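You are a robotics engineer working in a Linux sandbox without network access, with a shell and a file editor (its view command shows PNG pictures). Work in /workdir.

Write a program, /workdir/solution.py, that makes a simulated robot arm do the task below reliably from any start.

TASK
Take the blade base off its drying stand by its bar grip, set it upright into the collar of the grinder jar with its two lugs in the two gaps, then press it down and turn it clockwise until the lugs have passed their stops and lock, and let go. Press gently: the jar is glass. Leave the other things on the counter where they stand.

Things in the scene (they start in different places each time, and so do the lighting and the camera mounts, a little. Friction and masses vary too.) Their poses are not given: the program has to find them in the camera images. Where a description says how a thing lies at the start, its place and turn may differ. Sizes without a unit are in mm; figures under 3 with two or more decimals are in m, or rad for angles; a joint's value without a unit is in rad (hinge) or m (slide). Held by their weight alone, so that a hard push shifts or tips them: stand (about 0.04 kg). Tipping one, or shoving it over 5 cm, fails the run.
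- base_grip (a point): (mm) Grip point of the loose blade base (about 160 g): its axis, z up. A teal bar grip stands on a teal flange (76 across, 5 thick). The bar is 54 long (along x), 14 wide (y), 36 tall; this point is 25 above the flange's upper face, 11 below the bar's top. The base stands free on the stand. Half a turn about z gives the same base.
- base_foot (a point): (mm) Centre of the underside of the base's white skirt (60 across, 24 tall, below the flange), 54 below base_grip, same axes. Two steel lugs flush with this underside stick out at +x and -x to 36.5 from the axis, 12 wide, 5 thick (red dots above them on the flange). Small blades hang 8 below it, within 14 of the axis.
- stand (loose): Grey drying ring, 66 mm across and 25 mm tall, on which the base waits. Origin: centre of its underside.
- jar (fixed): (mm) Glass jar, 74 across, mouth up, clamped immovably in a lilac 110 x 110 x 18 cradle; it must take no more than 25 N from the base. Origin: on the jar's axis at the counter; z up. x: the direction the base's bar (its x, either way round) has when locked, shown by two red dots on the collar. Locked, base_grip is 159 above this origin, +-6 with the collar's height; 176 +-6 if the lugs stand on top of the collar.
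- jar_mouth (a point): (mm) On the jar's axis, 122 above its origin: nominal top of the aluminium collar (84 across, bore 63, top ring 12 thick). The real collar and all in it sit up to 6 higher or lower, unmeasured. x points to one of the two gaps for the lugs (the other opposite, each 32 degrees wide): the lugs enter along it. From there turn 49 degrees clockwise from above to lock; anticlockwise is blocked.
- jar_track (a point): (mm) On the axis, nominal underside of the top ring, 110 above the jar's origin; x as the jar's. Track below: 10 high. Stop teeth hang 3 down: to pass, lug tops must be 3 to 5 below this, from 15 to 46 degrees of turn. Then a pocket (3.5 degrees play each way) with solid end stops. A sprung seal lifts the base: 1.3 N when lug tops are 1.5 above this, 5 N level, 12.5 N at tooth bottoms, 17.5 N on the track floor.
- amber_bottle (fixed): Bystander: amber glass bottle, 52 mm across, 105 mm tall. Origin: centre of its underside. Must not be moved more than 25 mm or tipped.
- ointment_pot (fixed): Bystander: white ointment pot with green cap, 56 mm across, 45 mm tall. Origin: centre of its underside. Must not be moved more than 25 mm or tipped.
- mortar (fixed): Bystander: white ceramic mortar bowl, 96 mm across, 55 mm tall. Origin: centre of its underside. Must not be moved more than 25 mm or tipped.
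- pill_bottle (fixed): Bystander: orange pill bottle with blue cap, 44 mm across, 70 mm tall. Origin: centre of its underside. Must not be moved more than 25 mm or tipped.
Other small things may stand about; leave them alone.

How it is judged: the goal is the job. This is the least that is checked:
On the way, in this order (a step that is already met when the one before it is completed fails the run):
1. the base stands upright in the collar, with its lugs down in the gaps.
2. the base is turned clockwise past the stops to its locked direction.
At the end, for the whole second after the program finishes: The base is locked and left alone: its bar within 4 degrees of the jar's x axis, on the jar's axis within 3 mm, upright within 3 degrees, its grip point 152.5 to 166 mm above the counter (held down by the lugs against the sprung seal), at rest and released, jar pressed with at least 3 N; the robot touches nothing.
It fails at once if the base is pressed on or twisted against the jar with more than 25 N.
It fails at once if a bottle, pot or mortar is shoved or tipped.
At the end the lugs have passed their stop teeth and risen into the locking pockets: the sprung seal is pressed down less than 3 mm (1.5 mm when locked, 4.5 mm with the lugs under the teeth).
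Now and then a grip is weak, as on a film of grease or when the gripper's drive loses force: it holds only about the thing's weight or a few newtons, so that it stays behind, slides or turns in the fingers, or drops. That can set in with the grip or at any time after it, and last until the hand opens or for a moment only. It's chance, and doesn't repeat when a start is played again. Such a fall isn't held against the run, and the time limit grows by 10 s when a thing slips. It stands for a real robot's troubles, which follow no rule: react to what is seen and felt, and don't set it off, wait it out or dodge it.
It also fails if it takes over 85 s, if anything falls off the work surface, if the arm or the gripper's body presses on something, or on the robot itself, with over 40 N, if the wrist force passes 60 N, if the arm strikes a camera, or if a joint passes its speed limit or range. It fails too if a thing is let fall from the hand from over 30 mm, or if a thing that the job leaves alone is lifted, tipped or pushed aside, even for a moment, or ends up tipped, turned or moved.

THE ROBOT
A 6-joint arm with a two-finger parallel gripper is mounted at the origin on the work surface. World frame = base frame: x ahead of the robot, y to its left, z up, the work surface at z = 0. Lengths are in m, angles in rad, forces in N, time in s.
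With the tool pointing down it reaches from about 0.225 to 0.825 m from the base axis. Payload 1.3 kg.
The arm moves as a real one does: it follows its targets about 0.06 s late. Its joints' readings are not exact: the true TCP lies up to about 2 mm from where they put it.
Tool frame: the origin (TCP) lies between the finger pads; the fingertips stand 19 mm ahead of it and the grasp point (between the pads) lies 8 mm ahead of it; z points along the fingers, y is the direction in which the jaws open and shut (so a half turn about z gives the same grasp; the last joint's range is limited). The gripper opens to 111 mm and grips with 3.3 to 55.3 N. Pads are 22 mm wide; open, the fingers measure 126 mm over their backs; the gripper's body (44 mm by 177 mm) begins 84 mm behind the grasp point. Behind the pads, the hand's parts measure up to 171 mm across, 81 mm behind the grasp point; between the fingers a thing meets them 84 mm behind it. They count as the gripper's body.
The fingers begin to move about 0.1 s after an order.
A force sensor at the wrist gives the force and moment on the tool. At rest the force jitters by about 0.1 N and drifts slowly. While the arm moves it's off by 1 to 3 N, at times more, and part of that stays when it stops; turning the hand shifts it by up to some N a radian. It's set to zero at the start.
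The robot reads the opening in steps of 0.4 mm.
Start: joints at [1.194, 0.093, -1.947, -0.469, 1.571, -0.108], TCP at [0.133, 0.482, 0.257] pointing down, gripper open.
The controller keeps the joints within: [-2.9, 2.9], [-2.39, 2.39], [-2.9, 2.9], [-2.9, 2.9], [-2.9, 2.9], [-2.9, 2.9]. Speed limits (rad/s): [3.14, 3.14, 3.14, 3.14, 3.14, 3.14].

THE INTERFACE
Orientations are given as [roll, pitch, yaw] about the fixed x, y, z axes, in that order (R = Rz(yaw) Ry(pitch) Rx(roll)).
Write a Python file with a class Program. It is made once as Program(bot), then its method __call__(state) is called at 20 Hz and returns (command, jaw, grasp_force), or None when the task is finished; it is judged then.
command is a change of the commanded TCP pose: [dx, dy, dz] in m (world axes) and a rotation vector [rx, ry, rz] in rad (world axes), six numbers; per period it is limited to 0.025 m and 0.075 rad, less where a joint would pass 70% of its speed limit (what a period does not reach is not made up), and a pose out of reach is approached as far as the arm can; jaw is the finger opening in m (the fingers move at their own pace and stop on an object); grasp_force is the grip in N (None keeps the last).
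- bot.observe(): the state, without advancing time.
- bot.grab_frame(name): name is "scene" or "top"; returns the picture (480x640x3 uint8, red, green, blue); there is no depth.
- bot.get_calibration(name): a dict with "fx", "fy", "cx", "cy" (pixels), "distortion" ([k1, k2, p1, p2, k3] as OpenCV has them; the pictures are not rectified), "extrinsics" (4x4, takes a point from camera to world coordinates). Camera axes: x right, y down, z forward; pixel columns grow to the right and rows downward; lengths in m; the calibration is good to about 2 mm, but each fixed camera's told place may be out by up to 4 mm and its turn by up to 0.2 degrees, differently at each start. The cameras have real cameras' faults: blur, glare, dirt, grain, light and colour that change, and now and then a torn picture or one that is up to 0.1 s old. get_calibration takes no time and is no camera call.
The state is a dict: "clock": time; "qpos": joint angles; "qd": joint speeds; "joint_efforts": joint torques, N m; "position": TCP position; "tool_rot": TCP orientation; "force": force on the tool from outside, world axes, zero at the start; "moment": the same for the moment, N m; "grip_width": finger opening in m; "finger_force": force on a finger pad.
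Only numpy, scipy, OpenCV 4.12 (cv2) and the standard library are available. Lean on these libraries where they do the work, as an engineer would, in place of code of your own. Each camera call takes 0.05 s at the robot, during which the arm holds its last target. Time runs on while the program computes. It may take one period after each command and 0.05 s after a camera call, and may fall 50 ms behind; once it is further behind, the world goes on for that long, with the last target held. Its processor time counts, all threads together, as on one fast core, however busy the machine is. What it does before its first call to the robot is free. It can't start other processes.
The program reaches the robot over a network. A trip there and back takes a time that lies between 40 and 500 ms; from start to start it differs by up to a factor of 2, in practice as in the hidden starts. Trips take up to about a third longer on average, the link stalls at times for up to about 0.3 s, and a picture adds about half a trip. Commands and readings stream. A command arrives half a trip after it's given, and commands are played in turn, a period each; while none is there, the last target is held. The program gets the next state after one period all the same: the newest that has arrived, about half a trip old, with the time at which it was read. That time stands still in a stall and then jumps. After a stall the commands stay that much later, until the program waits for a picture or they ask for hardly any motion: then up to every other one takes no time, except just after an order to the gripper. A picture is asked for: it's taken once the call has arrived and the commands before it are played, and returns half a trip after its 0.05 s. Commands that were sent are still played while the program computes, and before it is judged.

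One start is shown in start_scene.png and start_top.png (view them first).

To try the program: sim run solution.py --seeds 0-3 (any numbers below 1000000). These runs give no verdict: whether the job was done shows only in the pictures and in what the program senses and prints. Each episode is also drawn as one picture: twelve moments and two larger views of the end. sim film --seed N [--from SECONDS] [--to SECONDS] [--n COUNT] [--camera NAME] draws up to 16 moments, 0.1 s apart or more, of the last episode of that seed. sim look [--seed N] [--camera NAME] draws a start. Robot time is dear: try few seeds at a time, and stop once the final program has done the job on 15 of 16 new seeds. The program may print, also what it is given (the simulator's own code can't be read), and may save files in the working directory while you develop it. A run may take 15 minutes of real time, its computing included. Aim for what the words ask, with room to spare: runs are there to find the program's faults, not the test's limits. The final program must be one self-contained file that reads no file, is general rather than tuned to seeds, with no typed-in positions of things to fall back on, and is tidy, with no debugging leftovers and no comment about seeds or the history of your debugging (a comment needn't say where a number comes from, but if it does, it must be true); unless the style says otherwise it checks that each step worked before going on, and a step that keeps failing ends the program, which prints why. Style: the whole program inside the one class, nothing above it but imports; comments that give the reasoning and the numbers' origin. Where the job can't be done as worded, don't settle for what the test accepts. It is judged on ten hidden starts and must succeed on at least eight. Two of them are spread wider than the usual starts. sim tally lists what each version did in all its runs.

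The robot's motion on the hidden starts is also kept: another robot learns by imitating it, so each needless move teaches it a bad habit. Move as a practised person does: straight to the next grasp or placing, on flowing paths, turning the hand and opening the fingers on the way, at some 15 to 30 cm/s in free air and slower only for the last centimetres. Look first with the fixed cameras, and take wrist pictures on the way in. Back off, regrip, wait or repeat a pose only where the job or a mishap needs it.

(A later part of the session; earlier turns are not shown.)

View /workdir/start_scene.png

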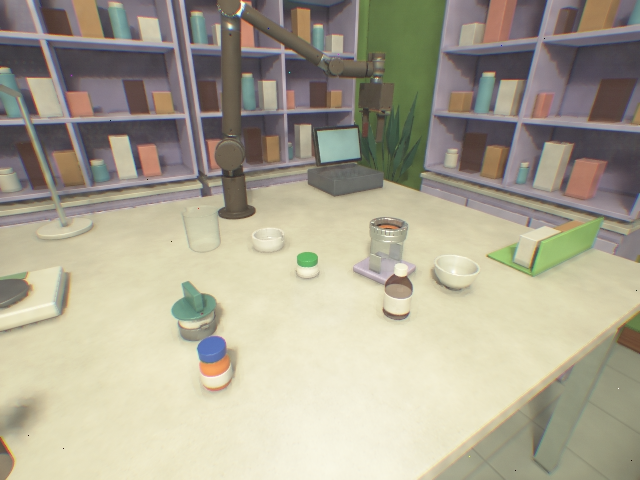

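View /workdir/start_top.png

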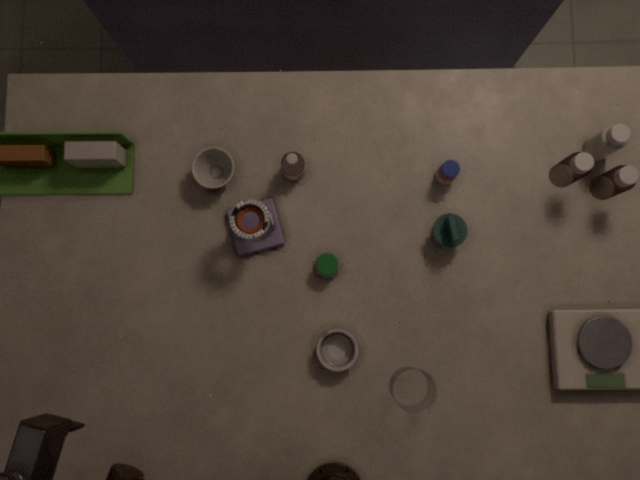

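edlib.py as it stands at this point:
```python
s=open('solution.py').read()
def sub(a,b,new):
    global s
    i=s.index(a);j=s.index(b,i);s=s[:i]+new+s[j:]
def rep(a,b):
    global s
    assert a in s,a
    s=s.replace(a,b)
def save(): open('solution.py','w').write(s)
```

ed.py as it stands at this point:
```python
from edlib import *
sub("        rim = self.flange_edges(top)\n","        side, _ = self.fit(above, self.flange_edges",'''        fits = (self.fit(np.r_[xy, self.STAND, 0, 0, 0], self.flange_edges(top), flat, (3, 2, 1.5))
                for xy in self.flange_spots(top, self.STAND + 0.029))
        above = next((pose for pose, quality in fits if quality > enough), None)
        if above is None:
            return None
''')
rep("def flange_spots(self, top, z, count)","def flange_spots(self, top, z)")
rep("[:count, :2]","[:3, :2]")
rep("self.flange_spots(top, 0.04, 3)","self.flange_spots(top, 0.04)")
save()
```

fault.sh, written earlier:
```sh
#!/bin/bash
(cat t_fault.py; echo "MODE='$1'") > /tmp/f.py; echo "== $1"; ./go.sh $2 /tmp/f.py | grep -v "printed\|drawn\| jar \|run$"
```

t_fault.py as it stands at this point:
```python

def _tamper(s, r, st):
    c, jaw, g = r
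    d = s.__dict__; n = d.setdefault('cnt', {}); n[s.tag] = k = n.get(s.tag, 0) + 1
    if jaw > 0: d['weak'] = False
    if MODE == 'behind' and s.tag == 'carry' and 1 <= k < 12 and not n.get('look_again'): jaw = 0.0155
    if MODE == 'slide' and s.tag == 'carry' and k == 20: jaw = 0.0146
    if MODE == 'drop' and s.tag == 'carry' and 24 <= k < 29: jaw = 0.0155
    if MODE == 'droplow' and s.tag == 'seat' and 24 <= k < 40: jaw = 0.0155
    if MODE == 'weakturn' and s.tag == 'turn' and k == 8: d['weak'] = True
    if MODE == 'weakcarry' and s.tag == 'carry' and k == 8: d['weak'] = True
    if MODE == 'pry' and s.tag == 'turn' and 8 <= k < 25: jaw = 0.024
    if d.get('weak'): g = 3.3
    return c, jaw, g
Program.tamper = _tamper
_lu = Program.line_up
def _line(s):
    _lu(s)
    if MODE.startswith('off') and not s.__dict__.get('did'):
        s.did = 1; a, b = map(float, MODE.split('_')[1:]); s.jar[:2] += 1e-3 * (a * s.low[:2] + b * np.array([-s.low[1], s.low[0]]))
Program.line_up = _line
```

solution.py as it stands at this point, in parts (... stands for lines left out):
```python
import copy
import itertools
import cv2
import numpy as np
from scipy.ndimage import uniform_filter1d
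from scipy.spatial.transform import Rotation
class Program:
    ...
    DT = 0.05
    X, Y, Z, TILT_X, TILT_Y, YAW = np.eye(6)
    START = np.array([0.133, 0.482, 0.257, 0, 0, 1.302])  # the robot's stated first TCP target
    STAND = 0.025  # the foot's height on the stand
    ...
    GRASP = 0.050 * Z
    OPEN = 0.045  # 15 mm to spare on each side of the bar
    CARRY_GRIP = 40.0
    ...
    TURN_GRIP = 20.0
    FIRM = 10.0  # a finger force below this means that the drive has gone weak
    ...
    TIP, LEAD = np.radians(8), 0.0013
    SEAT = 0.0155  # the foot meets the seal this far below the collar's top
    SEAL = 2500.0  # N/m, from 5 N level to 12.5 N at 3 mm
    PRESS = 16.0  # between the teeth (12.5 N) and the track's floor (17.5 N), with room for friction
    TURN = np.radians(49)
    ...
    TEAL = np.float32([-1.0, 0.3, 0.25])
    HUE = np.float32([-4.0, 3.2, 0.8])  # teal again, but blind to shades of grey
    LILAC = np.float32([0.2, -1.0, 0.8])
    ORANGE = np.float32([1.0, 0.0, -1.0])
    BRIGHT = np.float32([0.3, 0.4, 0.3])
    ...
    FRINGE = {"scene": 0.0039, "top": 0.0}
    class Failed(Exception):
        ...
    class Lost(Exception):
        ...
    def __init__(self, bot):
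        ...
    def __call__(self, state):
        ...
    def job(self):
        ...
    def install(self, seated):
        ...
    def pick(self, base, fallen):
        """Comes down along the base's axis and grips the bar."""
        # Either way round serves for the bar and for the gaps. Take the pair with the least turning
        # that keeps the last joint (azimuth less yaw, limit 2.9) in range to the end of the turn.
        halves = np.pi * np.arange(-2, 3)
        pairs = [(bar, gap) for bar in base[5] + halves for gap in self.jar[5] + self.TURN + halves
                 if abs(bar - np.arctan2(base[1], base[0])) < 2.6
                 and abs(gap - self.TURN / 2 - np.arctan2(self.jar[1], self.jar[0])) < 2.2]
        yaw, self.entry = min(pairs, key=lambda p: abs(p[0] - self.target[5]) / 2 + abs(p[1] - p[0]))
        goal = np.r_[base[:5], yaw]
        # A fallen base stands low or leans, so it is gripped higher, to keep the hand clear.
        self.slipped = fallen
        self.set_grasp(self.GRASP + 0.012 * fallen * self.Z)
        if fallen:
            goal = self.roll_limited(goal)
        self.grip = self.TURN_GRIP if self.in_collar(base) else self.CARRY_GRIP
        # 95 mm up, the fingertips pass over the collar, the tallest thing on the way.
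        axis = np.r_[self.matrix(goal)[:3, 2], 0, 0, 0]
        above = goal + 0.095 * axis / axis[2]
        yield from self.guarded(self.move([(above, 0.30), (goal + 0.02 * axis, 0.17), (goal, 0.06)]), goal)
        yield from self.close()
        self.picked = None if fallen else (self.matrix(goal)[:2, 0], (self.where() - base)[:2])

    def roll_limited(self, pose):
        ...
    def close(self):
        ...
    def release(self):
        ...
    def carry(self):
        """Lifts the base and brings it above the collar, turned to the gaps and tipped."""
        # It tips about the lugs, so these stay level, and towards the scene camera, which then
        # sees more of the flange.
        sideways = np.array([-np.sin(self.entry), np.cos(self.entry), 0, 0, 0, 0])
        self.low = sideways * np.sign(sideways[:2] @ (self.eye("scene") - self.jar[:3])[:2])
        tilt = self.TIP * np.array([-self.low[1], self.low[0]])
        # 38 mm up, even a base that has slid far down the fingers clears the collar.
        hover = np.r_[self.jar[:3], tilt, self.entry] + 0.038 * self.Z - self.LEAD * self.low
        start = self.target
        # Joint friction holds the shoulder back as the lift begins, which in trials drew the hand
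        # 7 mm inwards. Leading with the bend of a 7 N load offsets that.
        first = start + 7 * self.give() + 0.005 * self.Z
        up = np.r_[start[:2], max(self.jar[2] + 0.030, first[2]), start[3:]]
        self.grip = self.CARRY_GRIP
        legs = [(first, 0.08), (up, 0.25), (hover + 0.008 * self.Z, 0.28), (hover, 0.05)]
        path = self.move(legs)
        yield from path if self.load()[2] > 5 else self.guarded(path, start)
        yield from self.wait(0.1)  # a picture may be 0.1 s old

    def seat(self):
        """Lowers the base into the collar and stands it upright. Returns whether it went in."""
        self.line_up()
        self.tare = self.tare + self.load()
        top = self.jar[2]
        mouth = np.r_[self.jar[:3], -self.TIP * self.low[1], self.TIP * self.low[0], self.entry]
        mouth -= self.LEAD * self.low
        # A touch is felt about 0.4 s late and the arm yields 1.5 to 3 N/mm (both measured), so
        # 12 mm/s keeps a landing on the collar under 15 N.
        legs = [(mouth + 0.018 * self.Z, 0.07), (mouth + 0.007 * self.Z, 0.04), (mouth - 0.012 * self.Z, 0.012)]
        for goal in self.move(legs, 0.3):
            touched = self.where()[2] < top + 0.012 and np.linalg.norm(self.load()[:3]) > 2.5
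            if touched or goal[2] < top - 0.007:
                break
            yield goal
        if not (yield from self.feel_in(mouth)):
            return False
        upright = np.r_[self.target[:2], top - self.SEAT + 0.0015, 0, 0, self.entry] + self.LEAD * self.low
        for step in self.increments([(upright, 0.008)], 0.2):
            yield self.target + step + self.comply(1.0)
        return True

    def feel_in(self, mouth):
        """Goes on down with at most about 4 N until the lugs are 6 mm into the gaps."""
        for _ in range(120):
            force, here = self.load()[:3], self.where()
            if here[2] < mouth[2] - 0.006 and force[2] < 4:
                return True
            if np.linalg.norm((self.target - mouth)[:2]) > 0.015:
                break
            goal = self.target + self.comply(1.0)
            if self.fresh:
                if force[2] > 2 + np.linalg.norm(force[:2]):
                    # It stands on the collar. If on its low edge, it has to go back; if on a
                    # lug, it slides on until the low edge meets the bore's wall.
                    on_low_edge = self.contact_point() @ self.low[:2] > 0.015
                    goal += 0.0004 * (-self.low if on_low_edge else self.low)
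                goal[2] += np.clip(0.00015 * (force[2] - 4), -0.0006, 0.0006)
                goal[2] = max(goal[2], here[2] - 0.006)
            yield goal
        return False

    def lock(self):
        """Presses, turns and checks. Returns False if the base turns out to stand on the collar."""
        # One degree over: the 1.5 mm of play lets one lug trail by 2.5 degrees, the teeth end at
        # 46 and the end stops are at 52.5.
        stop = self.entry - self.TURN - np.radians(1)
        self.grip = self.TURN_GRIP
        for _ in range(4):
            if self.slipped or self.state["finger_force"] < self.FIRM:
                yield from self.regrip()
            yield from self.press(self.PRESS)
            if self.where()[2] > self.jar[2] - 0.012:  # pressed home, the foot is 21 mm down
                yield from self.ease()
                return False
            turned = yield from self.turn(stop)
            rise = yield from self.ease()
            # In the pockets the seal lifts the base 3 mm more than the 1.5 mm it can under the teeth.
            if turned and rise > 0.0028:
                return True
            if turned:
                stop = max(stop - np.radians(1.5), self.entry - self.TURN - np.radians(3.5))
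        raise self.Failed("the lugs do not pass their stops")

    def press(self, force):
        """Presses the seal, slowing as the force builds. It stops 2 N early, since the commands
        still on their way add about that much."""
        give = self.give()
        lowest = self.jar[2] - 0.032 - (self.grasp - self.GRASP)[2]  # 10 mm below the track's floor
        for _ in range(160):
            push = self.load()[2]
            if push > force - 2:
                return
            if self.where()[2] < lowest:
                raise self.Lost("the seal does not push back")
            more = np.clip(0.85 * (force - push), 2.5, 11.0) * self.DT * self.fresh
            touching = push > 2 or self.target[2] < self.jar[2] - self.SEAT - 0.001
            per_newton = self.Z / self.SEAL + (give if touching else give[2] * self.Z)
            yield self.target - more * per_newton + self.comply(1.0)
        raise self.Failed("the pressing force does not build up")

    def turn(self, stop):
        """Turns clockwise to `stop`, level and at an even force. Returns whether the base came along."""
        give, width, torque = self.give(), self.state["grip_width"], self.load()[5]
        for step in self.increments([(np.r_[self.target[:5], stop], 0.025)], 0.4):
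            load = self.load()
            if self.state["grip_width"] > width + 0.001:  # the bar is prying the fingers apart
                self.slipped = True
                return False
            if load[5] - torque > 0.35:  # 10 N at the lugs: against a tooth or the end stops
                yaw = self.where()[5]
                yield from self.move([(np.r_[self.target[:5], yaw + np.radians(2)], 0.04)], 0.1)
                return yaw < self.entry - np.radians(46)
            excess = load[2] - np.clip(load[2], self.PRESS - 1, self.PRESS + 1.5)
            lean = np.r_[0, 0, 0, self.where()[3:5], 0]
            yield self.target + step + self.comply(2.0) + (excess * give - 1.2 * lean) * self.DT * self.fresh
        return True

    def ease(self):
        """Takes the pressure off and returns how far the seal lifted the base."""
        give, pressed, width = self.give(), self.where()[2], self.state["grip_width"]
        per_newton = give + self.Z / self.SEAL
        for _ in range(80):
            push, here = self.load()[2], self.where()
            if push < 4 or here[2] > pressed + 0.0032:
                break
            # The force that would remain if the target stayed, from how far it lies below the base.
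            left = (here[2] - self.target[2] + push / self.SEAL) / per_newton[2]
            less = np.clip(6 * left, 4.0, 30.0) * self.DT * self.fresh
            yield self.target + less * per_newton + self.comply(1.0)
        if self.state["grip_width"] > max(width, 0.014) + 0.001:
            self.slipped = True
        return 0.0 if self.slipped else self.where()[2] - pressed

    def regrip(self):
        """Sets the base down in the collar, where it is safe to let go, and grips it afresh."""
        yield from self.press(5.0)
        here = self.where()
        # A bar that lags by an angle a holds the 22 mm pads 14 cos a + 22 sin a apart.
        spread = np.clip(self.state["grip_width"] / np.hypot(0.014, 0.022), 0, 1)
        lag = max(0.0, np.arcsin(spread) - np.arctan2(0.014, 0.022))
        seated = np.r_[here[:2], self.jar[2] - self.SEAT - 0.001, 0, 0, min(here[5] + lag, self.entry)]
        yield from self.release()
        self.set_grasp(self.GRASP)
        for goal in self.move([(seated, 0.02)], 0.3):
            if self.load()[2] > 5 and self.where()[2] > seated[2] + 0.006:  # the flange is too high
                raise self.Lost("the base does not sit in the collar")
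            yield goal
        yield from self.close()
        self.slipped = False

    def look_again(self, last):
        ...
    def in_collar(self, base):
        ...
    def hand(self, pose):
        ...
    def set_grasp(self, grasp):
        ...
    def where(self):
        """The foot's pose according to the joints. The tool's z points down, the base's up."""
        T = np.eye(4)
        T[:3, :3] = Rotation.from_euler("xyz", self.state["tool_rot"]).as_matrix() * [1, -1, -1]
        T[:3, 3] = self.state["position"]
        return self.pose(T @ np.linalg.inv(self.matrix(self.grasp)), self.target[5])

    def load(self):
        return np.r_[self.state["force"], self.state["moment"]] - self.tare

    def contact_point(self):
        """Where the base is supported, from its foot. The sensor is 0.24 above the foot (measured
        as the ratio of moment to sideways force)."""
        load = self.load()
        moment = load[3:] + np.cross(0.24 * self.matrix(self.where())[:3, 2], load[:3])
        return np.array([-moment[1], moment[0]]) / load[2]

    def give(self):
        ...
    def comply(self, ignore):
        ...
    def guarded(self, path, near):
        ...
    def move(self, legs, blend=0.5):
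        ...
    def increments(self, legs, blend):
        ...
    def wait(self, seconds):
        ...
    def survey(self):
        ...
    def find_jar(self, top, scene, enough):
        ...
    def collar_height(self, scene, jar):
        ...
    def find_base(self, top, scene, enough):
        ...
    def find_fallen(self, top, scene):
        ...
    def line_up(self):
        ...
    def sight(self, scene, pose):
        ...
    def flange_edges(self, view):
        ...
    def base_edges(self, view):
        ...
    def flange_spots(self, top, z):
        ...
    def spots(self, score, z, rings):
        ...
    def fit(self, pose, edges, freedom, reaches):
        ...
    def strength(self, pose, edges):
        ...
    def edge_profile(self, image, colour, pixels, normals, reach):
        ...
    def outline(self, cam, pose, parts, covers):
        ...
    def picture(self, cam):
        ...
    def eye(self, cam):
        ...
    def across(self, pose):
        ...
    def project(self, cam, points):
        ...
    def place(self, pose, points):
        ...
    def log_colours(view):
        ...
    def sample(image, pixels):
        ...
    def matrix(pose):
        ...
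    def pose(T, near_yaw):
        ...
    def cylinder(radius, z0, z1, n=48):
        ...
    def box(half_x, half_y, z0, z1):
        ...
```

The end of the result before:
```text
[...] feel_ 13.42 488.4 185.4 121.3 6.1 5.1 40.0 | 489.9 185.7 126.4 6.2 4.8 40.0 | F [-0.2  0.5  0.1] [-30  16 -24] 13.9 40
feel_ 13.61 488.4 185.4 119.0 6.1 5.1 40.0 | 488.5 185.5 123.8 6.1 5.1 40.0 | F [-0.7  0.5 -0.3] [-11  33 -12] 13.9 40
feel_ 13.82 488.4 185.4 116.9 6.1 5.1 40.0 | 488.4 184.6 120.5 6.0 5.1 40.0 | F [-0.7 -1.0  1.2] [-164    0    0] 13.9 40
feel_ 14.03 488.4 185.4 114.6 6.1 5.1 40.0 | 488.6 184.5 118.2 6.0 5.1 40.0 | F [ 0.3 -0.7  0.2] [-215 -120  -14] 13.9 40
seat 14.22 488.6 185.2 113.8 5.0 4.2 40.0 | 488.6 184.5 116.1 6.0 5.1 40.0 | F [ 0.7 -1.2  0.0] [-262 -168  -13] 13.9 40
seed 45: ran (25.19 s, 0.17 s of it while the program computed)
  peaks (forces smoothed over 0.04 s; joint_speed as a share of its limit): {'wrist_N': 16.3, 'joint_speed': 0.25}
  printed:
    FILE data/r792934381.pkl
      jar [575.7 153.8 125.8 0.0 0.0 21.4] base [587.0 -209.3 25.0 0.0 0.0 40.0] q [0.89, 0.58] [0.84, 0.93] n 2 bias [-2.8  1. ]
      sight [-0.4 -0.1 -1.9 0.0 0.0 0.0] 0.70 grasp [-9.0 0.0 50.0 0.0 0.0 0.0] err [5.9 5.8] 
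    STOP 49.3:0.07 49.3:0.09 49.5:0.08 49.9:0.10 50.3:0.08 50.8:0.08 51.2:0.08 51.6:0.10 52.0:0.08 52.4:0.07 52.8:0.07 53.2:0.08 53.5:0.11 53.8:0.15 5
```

```bash
cd /workdir; cat > ed.py <<'E'
from edlib import *
sub("    def seat(self):","    def press(self",'''    def seat(self):
        """Lowers the base into the collar and stands it upright. Returns whether it went in."""
        self.line_up()
        self.tare = self.tare + self.load()
        mouth = np.r_[self.jar[:3], -self.TIP * self.low[1], self.TIP * self.low[0], self.entry]
        mouth -= self.LEAD * self.low
        shift = 0.0
        for _ in range(4):
            depth = yield from self.lower(mouth)
            if depth > 0.006:
                upright = np.r_[self.target[:2], mouth[2] - self.SEAT + 0.0015, 0, 0, self.entry]
                for step in self.increments([(upright + self.LEAD * self.low, 0.008)], 0.2):
                    yield self.target + step + self.comply(1.0)
                return True
            # Only the line of sight, which is about the tipping direction, is left uncertain. Too
            # far forward, the low edge lands, 4 mm up; too far back, the lugs land, 1 mm down.
            # Joint friction makes sliding on the collar jerky, so lift off and shift, by less
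            # if the last shift went too far.
            forward = 1 if depth > -0.0018 else -1
            shift = -shift / 2 if shift * forward < 0 else 0.0035 * forward
            lifted = np.r_[self.target[:2], mouth[2] + 0.010, mouth[3:]]
            mouth = mouth + shift * self.low
            yield from self.move([(lifted, 0.05), (mouth + 0.014 * self.Z, 0.03)], 0.2)
            yield from self.wait(0.3)  # until the readings show it free
            if depth < -0.009:  # too high for either: the base has slid since the picture
                break
        return False

    def lower(self, mouth):
        """Goes down until the foot is 6 mm into the collar or lands. Returns the depth reached."""
        # A touch is felt about 0.4 s late and the arm yields 1.5 to 3 N/mm (both measured), so
        # 12 mm/s keeps a landing on the collar under 15 N.
        legs = [(mouth + 0.018 * self.Z, 0.07), (mouth + 0.007 * self.Z, 0.04), (mouth - 0.016 * self.Z, 0.012)]
        steps = self.increments([leg for leg in legs if leg[0][2] < self.target[2]], 0.3)
        for step in [*steps, *np.zeros((20, 6))]:
            force, depth = self.load()[:3], mouth[2] - self.where()[2]
            # Rubbing the bore's wall is mostly a sideways force, and that is yielded to.
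            if depth > 0.006 or force[2] > 2.5 + 0.7 * np.linalg.norm(force[:2]):
                break
            yield self.target + step + self.comply(1.5) * (depth > -0.008)
        return depth

    def lock(self):
        """Presses, turns and checks. Returns False if the base turns out to stand on the collar."""
        # The end stops (52.5 degrees) were felt when the hand had been sent 55, so 2.5 are lost on
        # the way to the lugs. Adding them leaves the lugs in the middle of the pockets.
        stop = self.entry - self.TURN - np.radians(2.5)
        self.grip = self.TURN_GRIP
        if self.weak():  # set it down before letting go
            yield from self.press(5.0)
            yield from self.ease()
        for _ in range(4):
            if self.weak():
                yield from self.regrip()
            yield from self.press(self.PRESS)
            if self.where()[2] > self.jar[2] - 0.012:  # pressed home, the foot is 21 mm down
                yield from self.ease()
                return False
            turned = yield from self.turn(stop)
            rise = yield from self.ease()
            # The seal lifts the base 4 mm in the pockets, but only 1 mm under the teeth.
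            if turned and not self.slipped:
                if rise > 0.0028:
                    return True
                stop = max(stop - np.radians(1.5), self.entry - self.TURN - np.radians(5))
        raise self.Failed("the lugs do not pass their stops")

    def weak(self):
        return self.slipped or self.state["finger_force"] < self.FIRM

''')
sub("    def turn(self","    def regrip",'''    def turn(self, stop):
        """Turns clockwise to `stop`, level and at an even force. Returns whether the base came along."""
        give, torque = self.give(), self.load()[5]
        # Pushed towards the shoulder by the bore's far wall, the arm bears down harder (by up to
        # 8 N in trials), so the base is steered 1 mm towards the near wall.
        end = np.r_[self.target[:2] - 0.001 * give[:2] / np.linalg.norm(give[:2]), self.target[2:5], stop]
        for step in self.increments([(end, 0.025)], 0.4):
            load = self.load()
            if self.pried():
                return False
            if load[5] - torque > 0.35:  # 10 N at the lugs: against a tooth or the end stops
                yaw = self.where()[5]
                yield from self.move([(np.r_[self.target[:5], yaw + np.radians(2)], 0.04)], 0.1)
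                return yaw < self.entry - self.TURN
            over, under = max(0.0, load[2] - self.PRESS - 1), max(0.0, self.PRESS - 1 - load[2])
            lean = np.r_[0, 0, 0, self.where()[3:5], 0]
            trim = 0.0012 * over * self.Z - under * give - 1.2 * lean  # per second
            yield self.target + step + self.comply(1.2) + trim * self.DT * self.fresh
        return True

    def pried(self):
        """Whether the bar has turned in the fingers; 2 mm more opening is 5 degrees."""
        opened = self.state["grip_width"] > 0.016
        self.slipped = self.slipped or opened
        return opened

    def ease(self):
        """Takes the pressure off and returns how far the seal lifted the base."""
        give, pressed = self.give(), self.where()[2]
        per_newton = give + self.Z / self.SEAL
        for _ in range(80):
            push, here = self.load()[2], self.where()
            # The force that would remain if the target stayed, from how far it lies below the base.
            left = (here[2] - self.target[2] + push / self.SEAL) / per_newton[2]
            if left < 2 and (push < 4 or here[2] > pressed + 0.0032 and not self.weak()):
                break
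            less = np.clip(6 * left, 4.0, 30.0) * self.DT * self.fresh
            yield self.target + less * per_newton + self.comply(1.0)
        self.pried()
        return self.where()[2] - pressed

''')
rep('''        """Sets the base down in the collar, where it is safe to let go, and grips it afresh."""
        yield from self.press(5.0)
''','''        """Lets go of the base as it rests in the collar, and grips it afresh."""
''')
sub("    def contact_point","    def give","")
rep('''        path = self.move(legs)
        yield from path if self.load()[2] > 5 else self.guarded(path, start)
''','''        yield from self.guarded(self.move(legs), start)
''')
rep('''        yield from self.close()
        self.picked =''','''        self.tare = self.tare + self.load() - 1.6 * self.Z  # loads count from the base's hanging weight
        yield from self.close()
        self.picked =''')
rep('''    def load(self):
''','''    def load(self):
        """Force and moment on the hand, less the sensor's drift and the base's weight."""
''')
save()
E
python3 ed.py; sed -i "s/feel_in/lower/g" dbg_tail.py; sed -i "s/if t in ('seat', 'lower', 'press', 'turn', 'ease', 'regrip')/if t in ('seat', 'lower', 'press', 'turn', 'ease', 'regrip','release')/" dbg_tail.py
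python3 - <<'E'
s=open('t_fault.py').read()
s=s.replace("if MODE == 'pry' and s.tag == 'turn' and 8 <= k < 25: jaw = 0.024","if MODE == 'pry' and s.tag == 'turn' and 8 <= k < 25 and not n.get('regrip'): jaw = 0.020")
s=s.replace("s.tag == 'seat' and 24 <= k < 40","s.tag == 'lower' and 8 <= k < 24")
open('t_fault.py','w').write(s)
E
./fault.sh off_-4_0 40; ./fault.sh off_5_0 41; ./fault.sh none 45; ./fault.sh pry 44; ./fault.sh off_6_-2 48; ./fault.sh drop 23
```

```text
== off_-4_0
seed 40: ran (13.67 s, 0.17 s of it while the program computed)
  peaks : {'wrist_N': 6.62, 'joint_speed': 0.26}
      sight [0.4 0.3 1.2 0.0 0.0 0.0] 0.70 grasp [-2.5 0.0 50.0 0.0 0.0 0.0] err [2.1 0.8] 
    Traceback (most recent call last):
      File "/workdir/dbg.py", line 811, in __call__
        try: r = _P.__call__(s, st)
                 ~~~~~~~~~~~^^^^^^^
      File "/workdir/dbg.py", line 83, in __call__
        goal = next(self.steps)
      File "/workdir/dbg.py", line 101, in job
        yield from self.install(self.in_collar(base))
      File "/workdir/dbg.py", line 116, in install
        if seated and (yield from self.lock()):
                       ^^^^^^^^^^^^^^^^^^^^^^
      File "/workdir/dbg.py", line 246, in lock
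        if self.weak():  # set it down before letting go
           ~~~~~~~~~^^
    TypeError: 'bool' object is not callable
    
      pick@0.0 | carry@4.5 | lower@6.7 z2 xy1 m0.03 d-0.1 | seat@8.7 z9 xy2 m0.08 d12.5 | lower@9.7 z1 xy2 m0.03 d-5.4 | seat@11.3 z0 xy1 m0.02 d-13.4 | go@12.2
== off_5_0
seed 41: ran (12.09 s, 0.2 s of it while the program computed)
  peaks : {'wrist_N': 5.56, 'joint_speed': 0.4}
      sight [2.1 4.3 2.3 0.0 0.0 0.0] 0.76 grasp [-4.5 0.0 50.0 0.0 0.0 0.0] err [ 2.1 -0.9] 
    Traceback (most recent call last):
      File "/workdir/dbg.py", line 811, in __call__
        try: r = _P.__call__(s, st)
                 ~~~~~~~~~~~^^^^^^^
      File "/workdir/dbg.py", line 83, in __call__
        goal = next(self.steps)
      File "/workdir/dbg.py", line 101, in job
        yield from self.install(self.in_collar(base))
      File "/workdir/dbg.py", line 116, in install
        if seated and (yield from self.lock()):
                       ^^^^^^^^^^^^^^^^^^^^^^
      File "/workdir/dbg.py", line 246, in lock
        if self.weak():  # set it down before letting go
           ~~~~~~~~~^^
    TypeError: 'bool' object is not callable
    
      pick@0.0 | carry@4.8 W14-14 f32 | lower@7.1 z1 xy1 m0.02 d-5.9 | seat@9.7 z5 xy2 m0.02 d-14.8 | go@10.6
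== none
seed 45: ran (15.32 s, 0.18 s of it while the program computed)
  peaks : {'wrist_N': 7.51, 'joint_speed': 0.25}
      sight [-0.4 -0.1 -1.9 0.0 0.0 0.0] 0.70 grasp [-9.0 0.0 50.0 0.0 0.0 0.0] err [5.9 5.8] 
    Traceback (most recent call last):
      File "/workdir/dbg.py", line 811, in __call__
        try: r = _P.__call__(s, st)
                 ~~~~~~~~~~~^^^^^^^
      File "/workdir/dbg.py", line 83, in __call__
        goal = next(self.steps)
      File "/workdir/dbg.py", line 101, in job
        yield from self.install(self.in_collar(base))
      File "/workdir/dbg.py", line 116, in install
        if seated and (yield from self.lock()):
                       ^^^^^^^^^^^^^^^^^^^^^^
      File "/workdir/dbg.py", line 246, in lock
        if self.weak():  # set it down before letting go
           ~~~~~~~~~^^
    TypeError: 'bool' object is not callable
    
      pick@0.0 | carry@5.4 | lower@8.1 z2 xy1 m0.03 d3.5 | seat@10.0 z10 xy2 m0.03 d9.8 | lower@10.9 z1 xy1 m0.02 d-5.8 | seat@12.8 z5 xy3 m0.02 d-15.1 | go@13.7
== pry
seed 44: ran (11.88 s, 0.18 s of it while the program computed)
  peaks : {'wrist_N': 3.66, 'joint_speed': 0.25}
      sight [-1.1 -1.3 -0.7 0.0 0.0 0.0] 0.57 grasp [0.5 0.0 50.0 0.0 0.0 0.0] err [-0.1  1.4] 
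    Traceback (most recent call last):
      File "/workdir/dbg.py", line 811, in __call__
        try: r = _P.__call__(s, st)
                 ~~~~~~~~~~~^^^^^^^
      File "/workdir/dbg.py", line 83, in __call__
        goal = next(self.steps)
      File "/workdir/dbg.py", line 101, in job
        yield from self.install(self.in_collar(base))
      File "/workdir/dbg.py", line 116, in install
        if seated and (yield from self.lock()):
                       ^^^^^^^^^^^^^^^^^^^^^^
      File "/workdir/dbg.py", line 246, in lock
        if self.weak():  # set it down before letting go
           ~~~~~~~~~^^
    TypeError: 'bool' object is not callable
    
      pick@0.0 | carry@5.0 | lower@7.1 z1 xy1 m0.03 d-5.8 | seat@9.6 z4 xy1 m0.02 d-16.1 | go@10.4
== off_6_-2
seed 48: ran (40.25 s, 0.33 s of it while the program computed)
  peaks : {'wrist_N': 8.21, 'joint_speed': 0.31}
    Looking again: the base slipped out of the fingers
      sight [-4.1 -2.9 -5.1 0.0 0.0 0.0] 0.58 grasp [5.5 0.0 52.4 0.0 0.0 0.0] err [-3.   2.9] 
      sight [-1.0 -1.1 1.4 0.0 0.0 0.0] 0.59 grasp [2.0 0.0 50.0 0.0 0.0 0.0] err [-0.3 -0.2] 
      sight [-3.5 -2.8 -1.6 0.0 0.0 0.0] 0.55 grasp [2.0 0.0 50.0 0.0 0.0 0.0] err [1.8 1.6] 
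    Traceback (most recent call last):
      File "/workdir/dbg.py", line 811, in __call__
        try: r = _P.__call__(s, st)
                 ~~~~~~~~~~~^^^^^^^
      File "/workdir/dbg.py", line 83, in __call__
        goal = next(self.steps)
      File "/workdir/dbg.py", line 101, in job
        yield from self.install(self.in_collar(base))
      File "/workdir/dbg.py", line 116, in install
        if seated and (yield from self.lock()):
                       ^^^^^^^^^^^^^^^^^^^^^^
      File "/workdir/dbg.py", line 246, in lock
        if self.weak():  # set it down before letting go
           ~~~~~~~~~^^
    TypeError: 'bool' object is not callable
    
      pick@0.0 | carry@4.7 W13-14 f0 | look_again@5.5 | release@5.7 z4 xy2 m0.02 d13.7 | look_again@6.3 | pick@6.5 | carry@8.7 | lower@11.5 z3 xy1 m0.02 d1.7 | seat@13.4 z9 xy3 m0.03 d10.0 | lower@14.3 z2 xy1 m0.03 d1.7 | seat@15.5 z9 xy3 m0.04 d11.3 | lower@16.4 z2 xy1 m0.02 d1.4 | seat@17.6 z8 xy3 m0.11 d11.5 | lower@18.6 z3 xy1 m0.02 d1.0 | seat@19.8 z9 xy3 m0.10 d11.3 | carry@20.8 | lower@21.8 z3 xy2 m0.02 d4.1 | seat@23.5 z9 xy3 m0.03 d9.3 | lower@24.4 z3 xy2 m0.02 d4.0 | seat@25.5 z10 xy4 m0.03 d9.8 | lower@26.4 z3 xy2 m0.09 d3.1 | seat@27.5 z5 xy4 m0.07 d12.2 | lower@28.4 z3 xy2 m0.02 d-0.3 | seat@29.7 z8 xy3 m0.05 d11.5 | carry@30.7 | lower@31.7 z3 xy1 m0.03 d4.1 | seat@33.4 z9 xy3 m0.02 d9.4 | lower@34.2 z3 xy2 m0.02 d4.0 | seat@35.3 z10 xy3 m0.04 d9.8 | lower@36.2 z1 xy2 m0.06 d-6.0 | seat@37.9 z5 xy4 m0.07 d-14.7 | go@38.8
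== drop
seed 23: ran (21.44 s, 1.18 s of it while the program computed)
  peaks : {'wrist_N': 3.5, 'joint_speed': 0.45}
    Looking again: the base slipped out of the fingers
      fallen [539.7 90.3 -1.1 0.5 0.2 -57.2] [0.82, 0.84, 0.83, 0.84, 0.82, 0.84]
      sight [-2.0 0.3 -11.4 0.0 0.0 0.0] 0.74 grasp [-0.5 0.0 58.5 0.0 0.0 0.0] err [1.2 1.1] slipped
    Traceback (most recent call last):
      File "/workdir/dbg.py", line 811, in __call__
        try: r = _P.__call__(s, st)
                 ~~~~~~~~~~~^^^^^^^
      File "/workdir/dbg.py", line 83, in __call__
        goal = next(self.steps)
      File "/workdir/dbg.py", line 101, in job
        yield from self.install(self.in_collar(base))
      File "/workdir/dbg.py", line 116, in install
        if seated and (yield from self.lock()):
                       ^^^^^^^^^^^^^^^^^^^^^^
      File "/workdir/dbg.py", line 246, in lock
        if self.weak():  # set it down before letting go
           ~~~~~~~~~^^
    TypeError: 'bool' object is not callable
    
      pick@0.0 | carry@4.6 W14-15 f0 | look_again@6.3 | release@6.5 z2 xy2 m0.03 d44.4 | look_again@6.7 | pick@9.4 | carry@14.1 W14-14 f32 | lower@16.7 z1 xy1 m0.03 d-5.5 | seat@19.2 z5 xy1 m0.04 d-13.6 | go@20.0
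```

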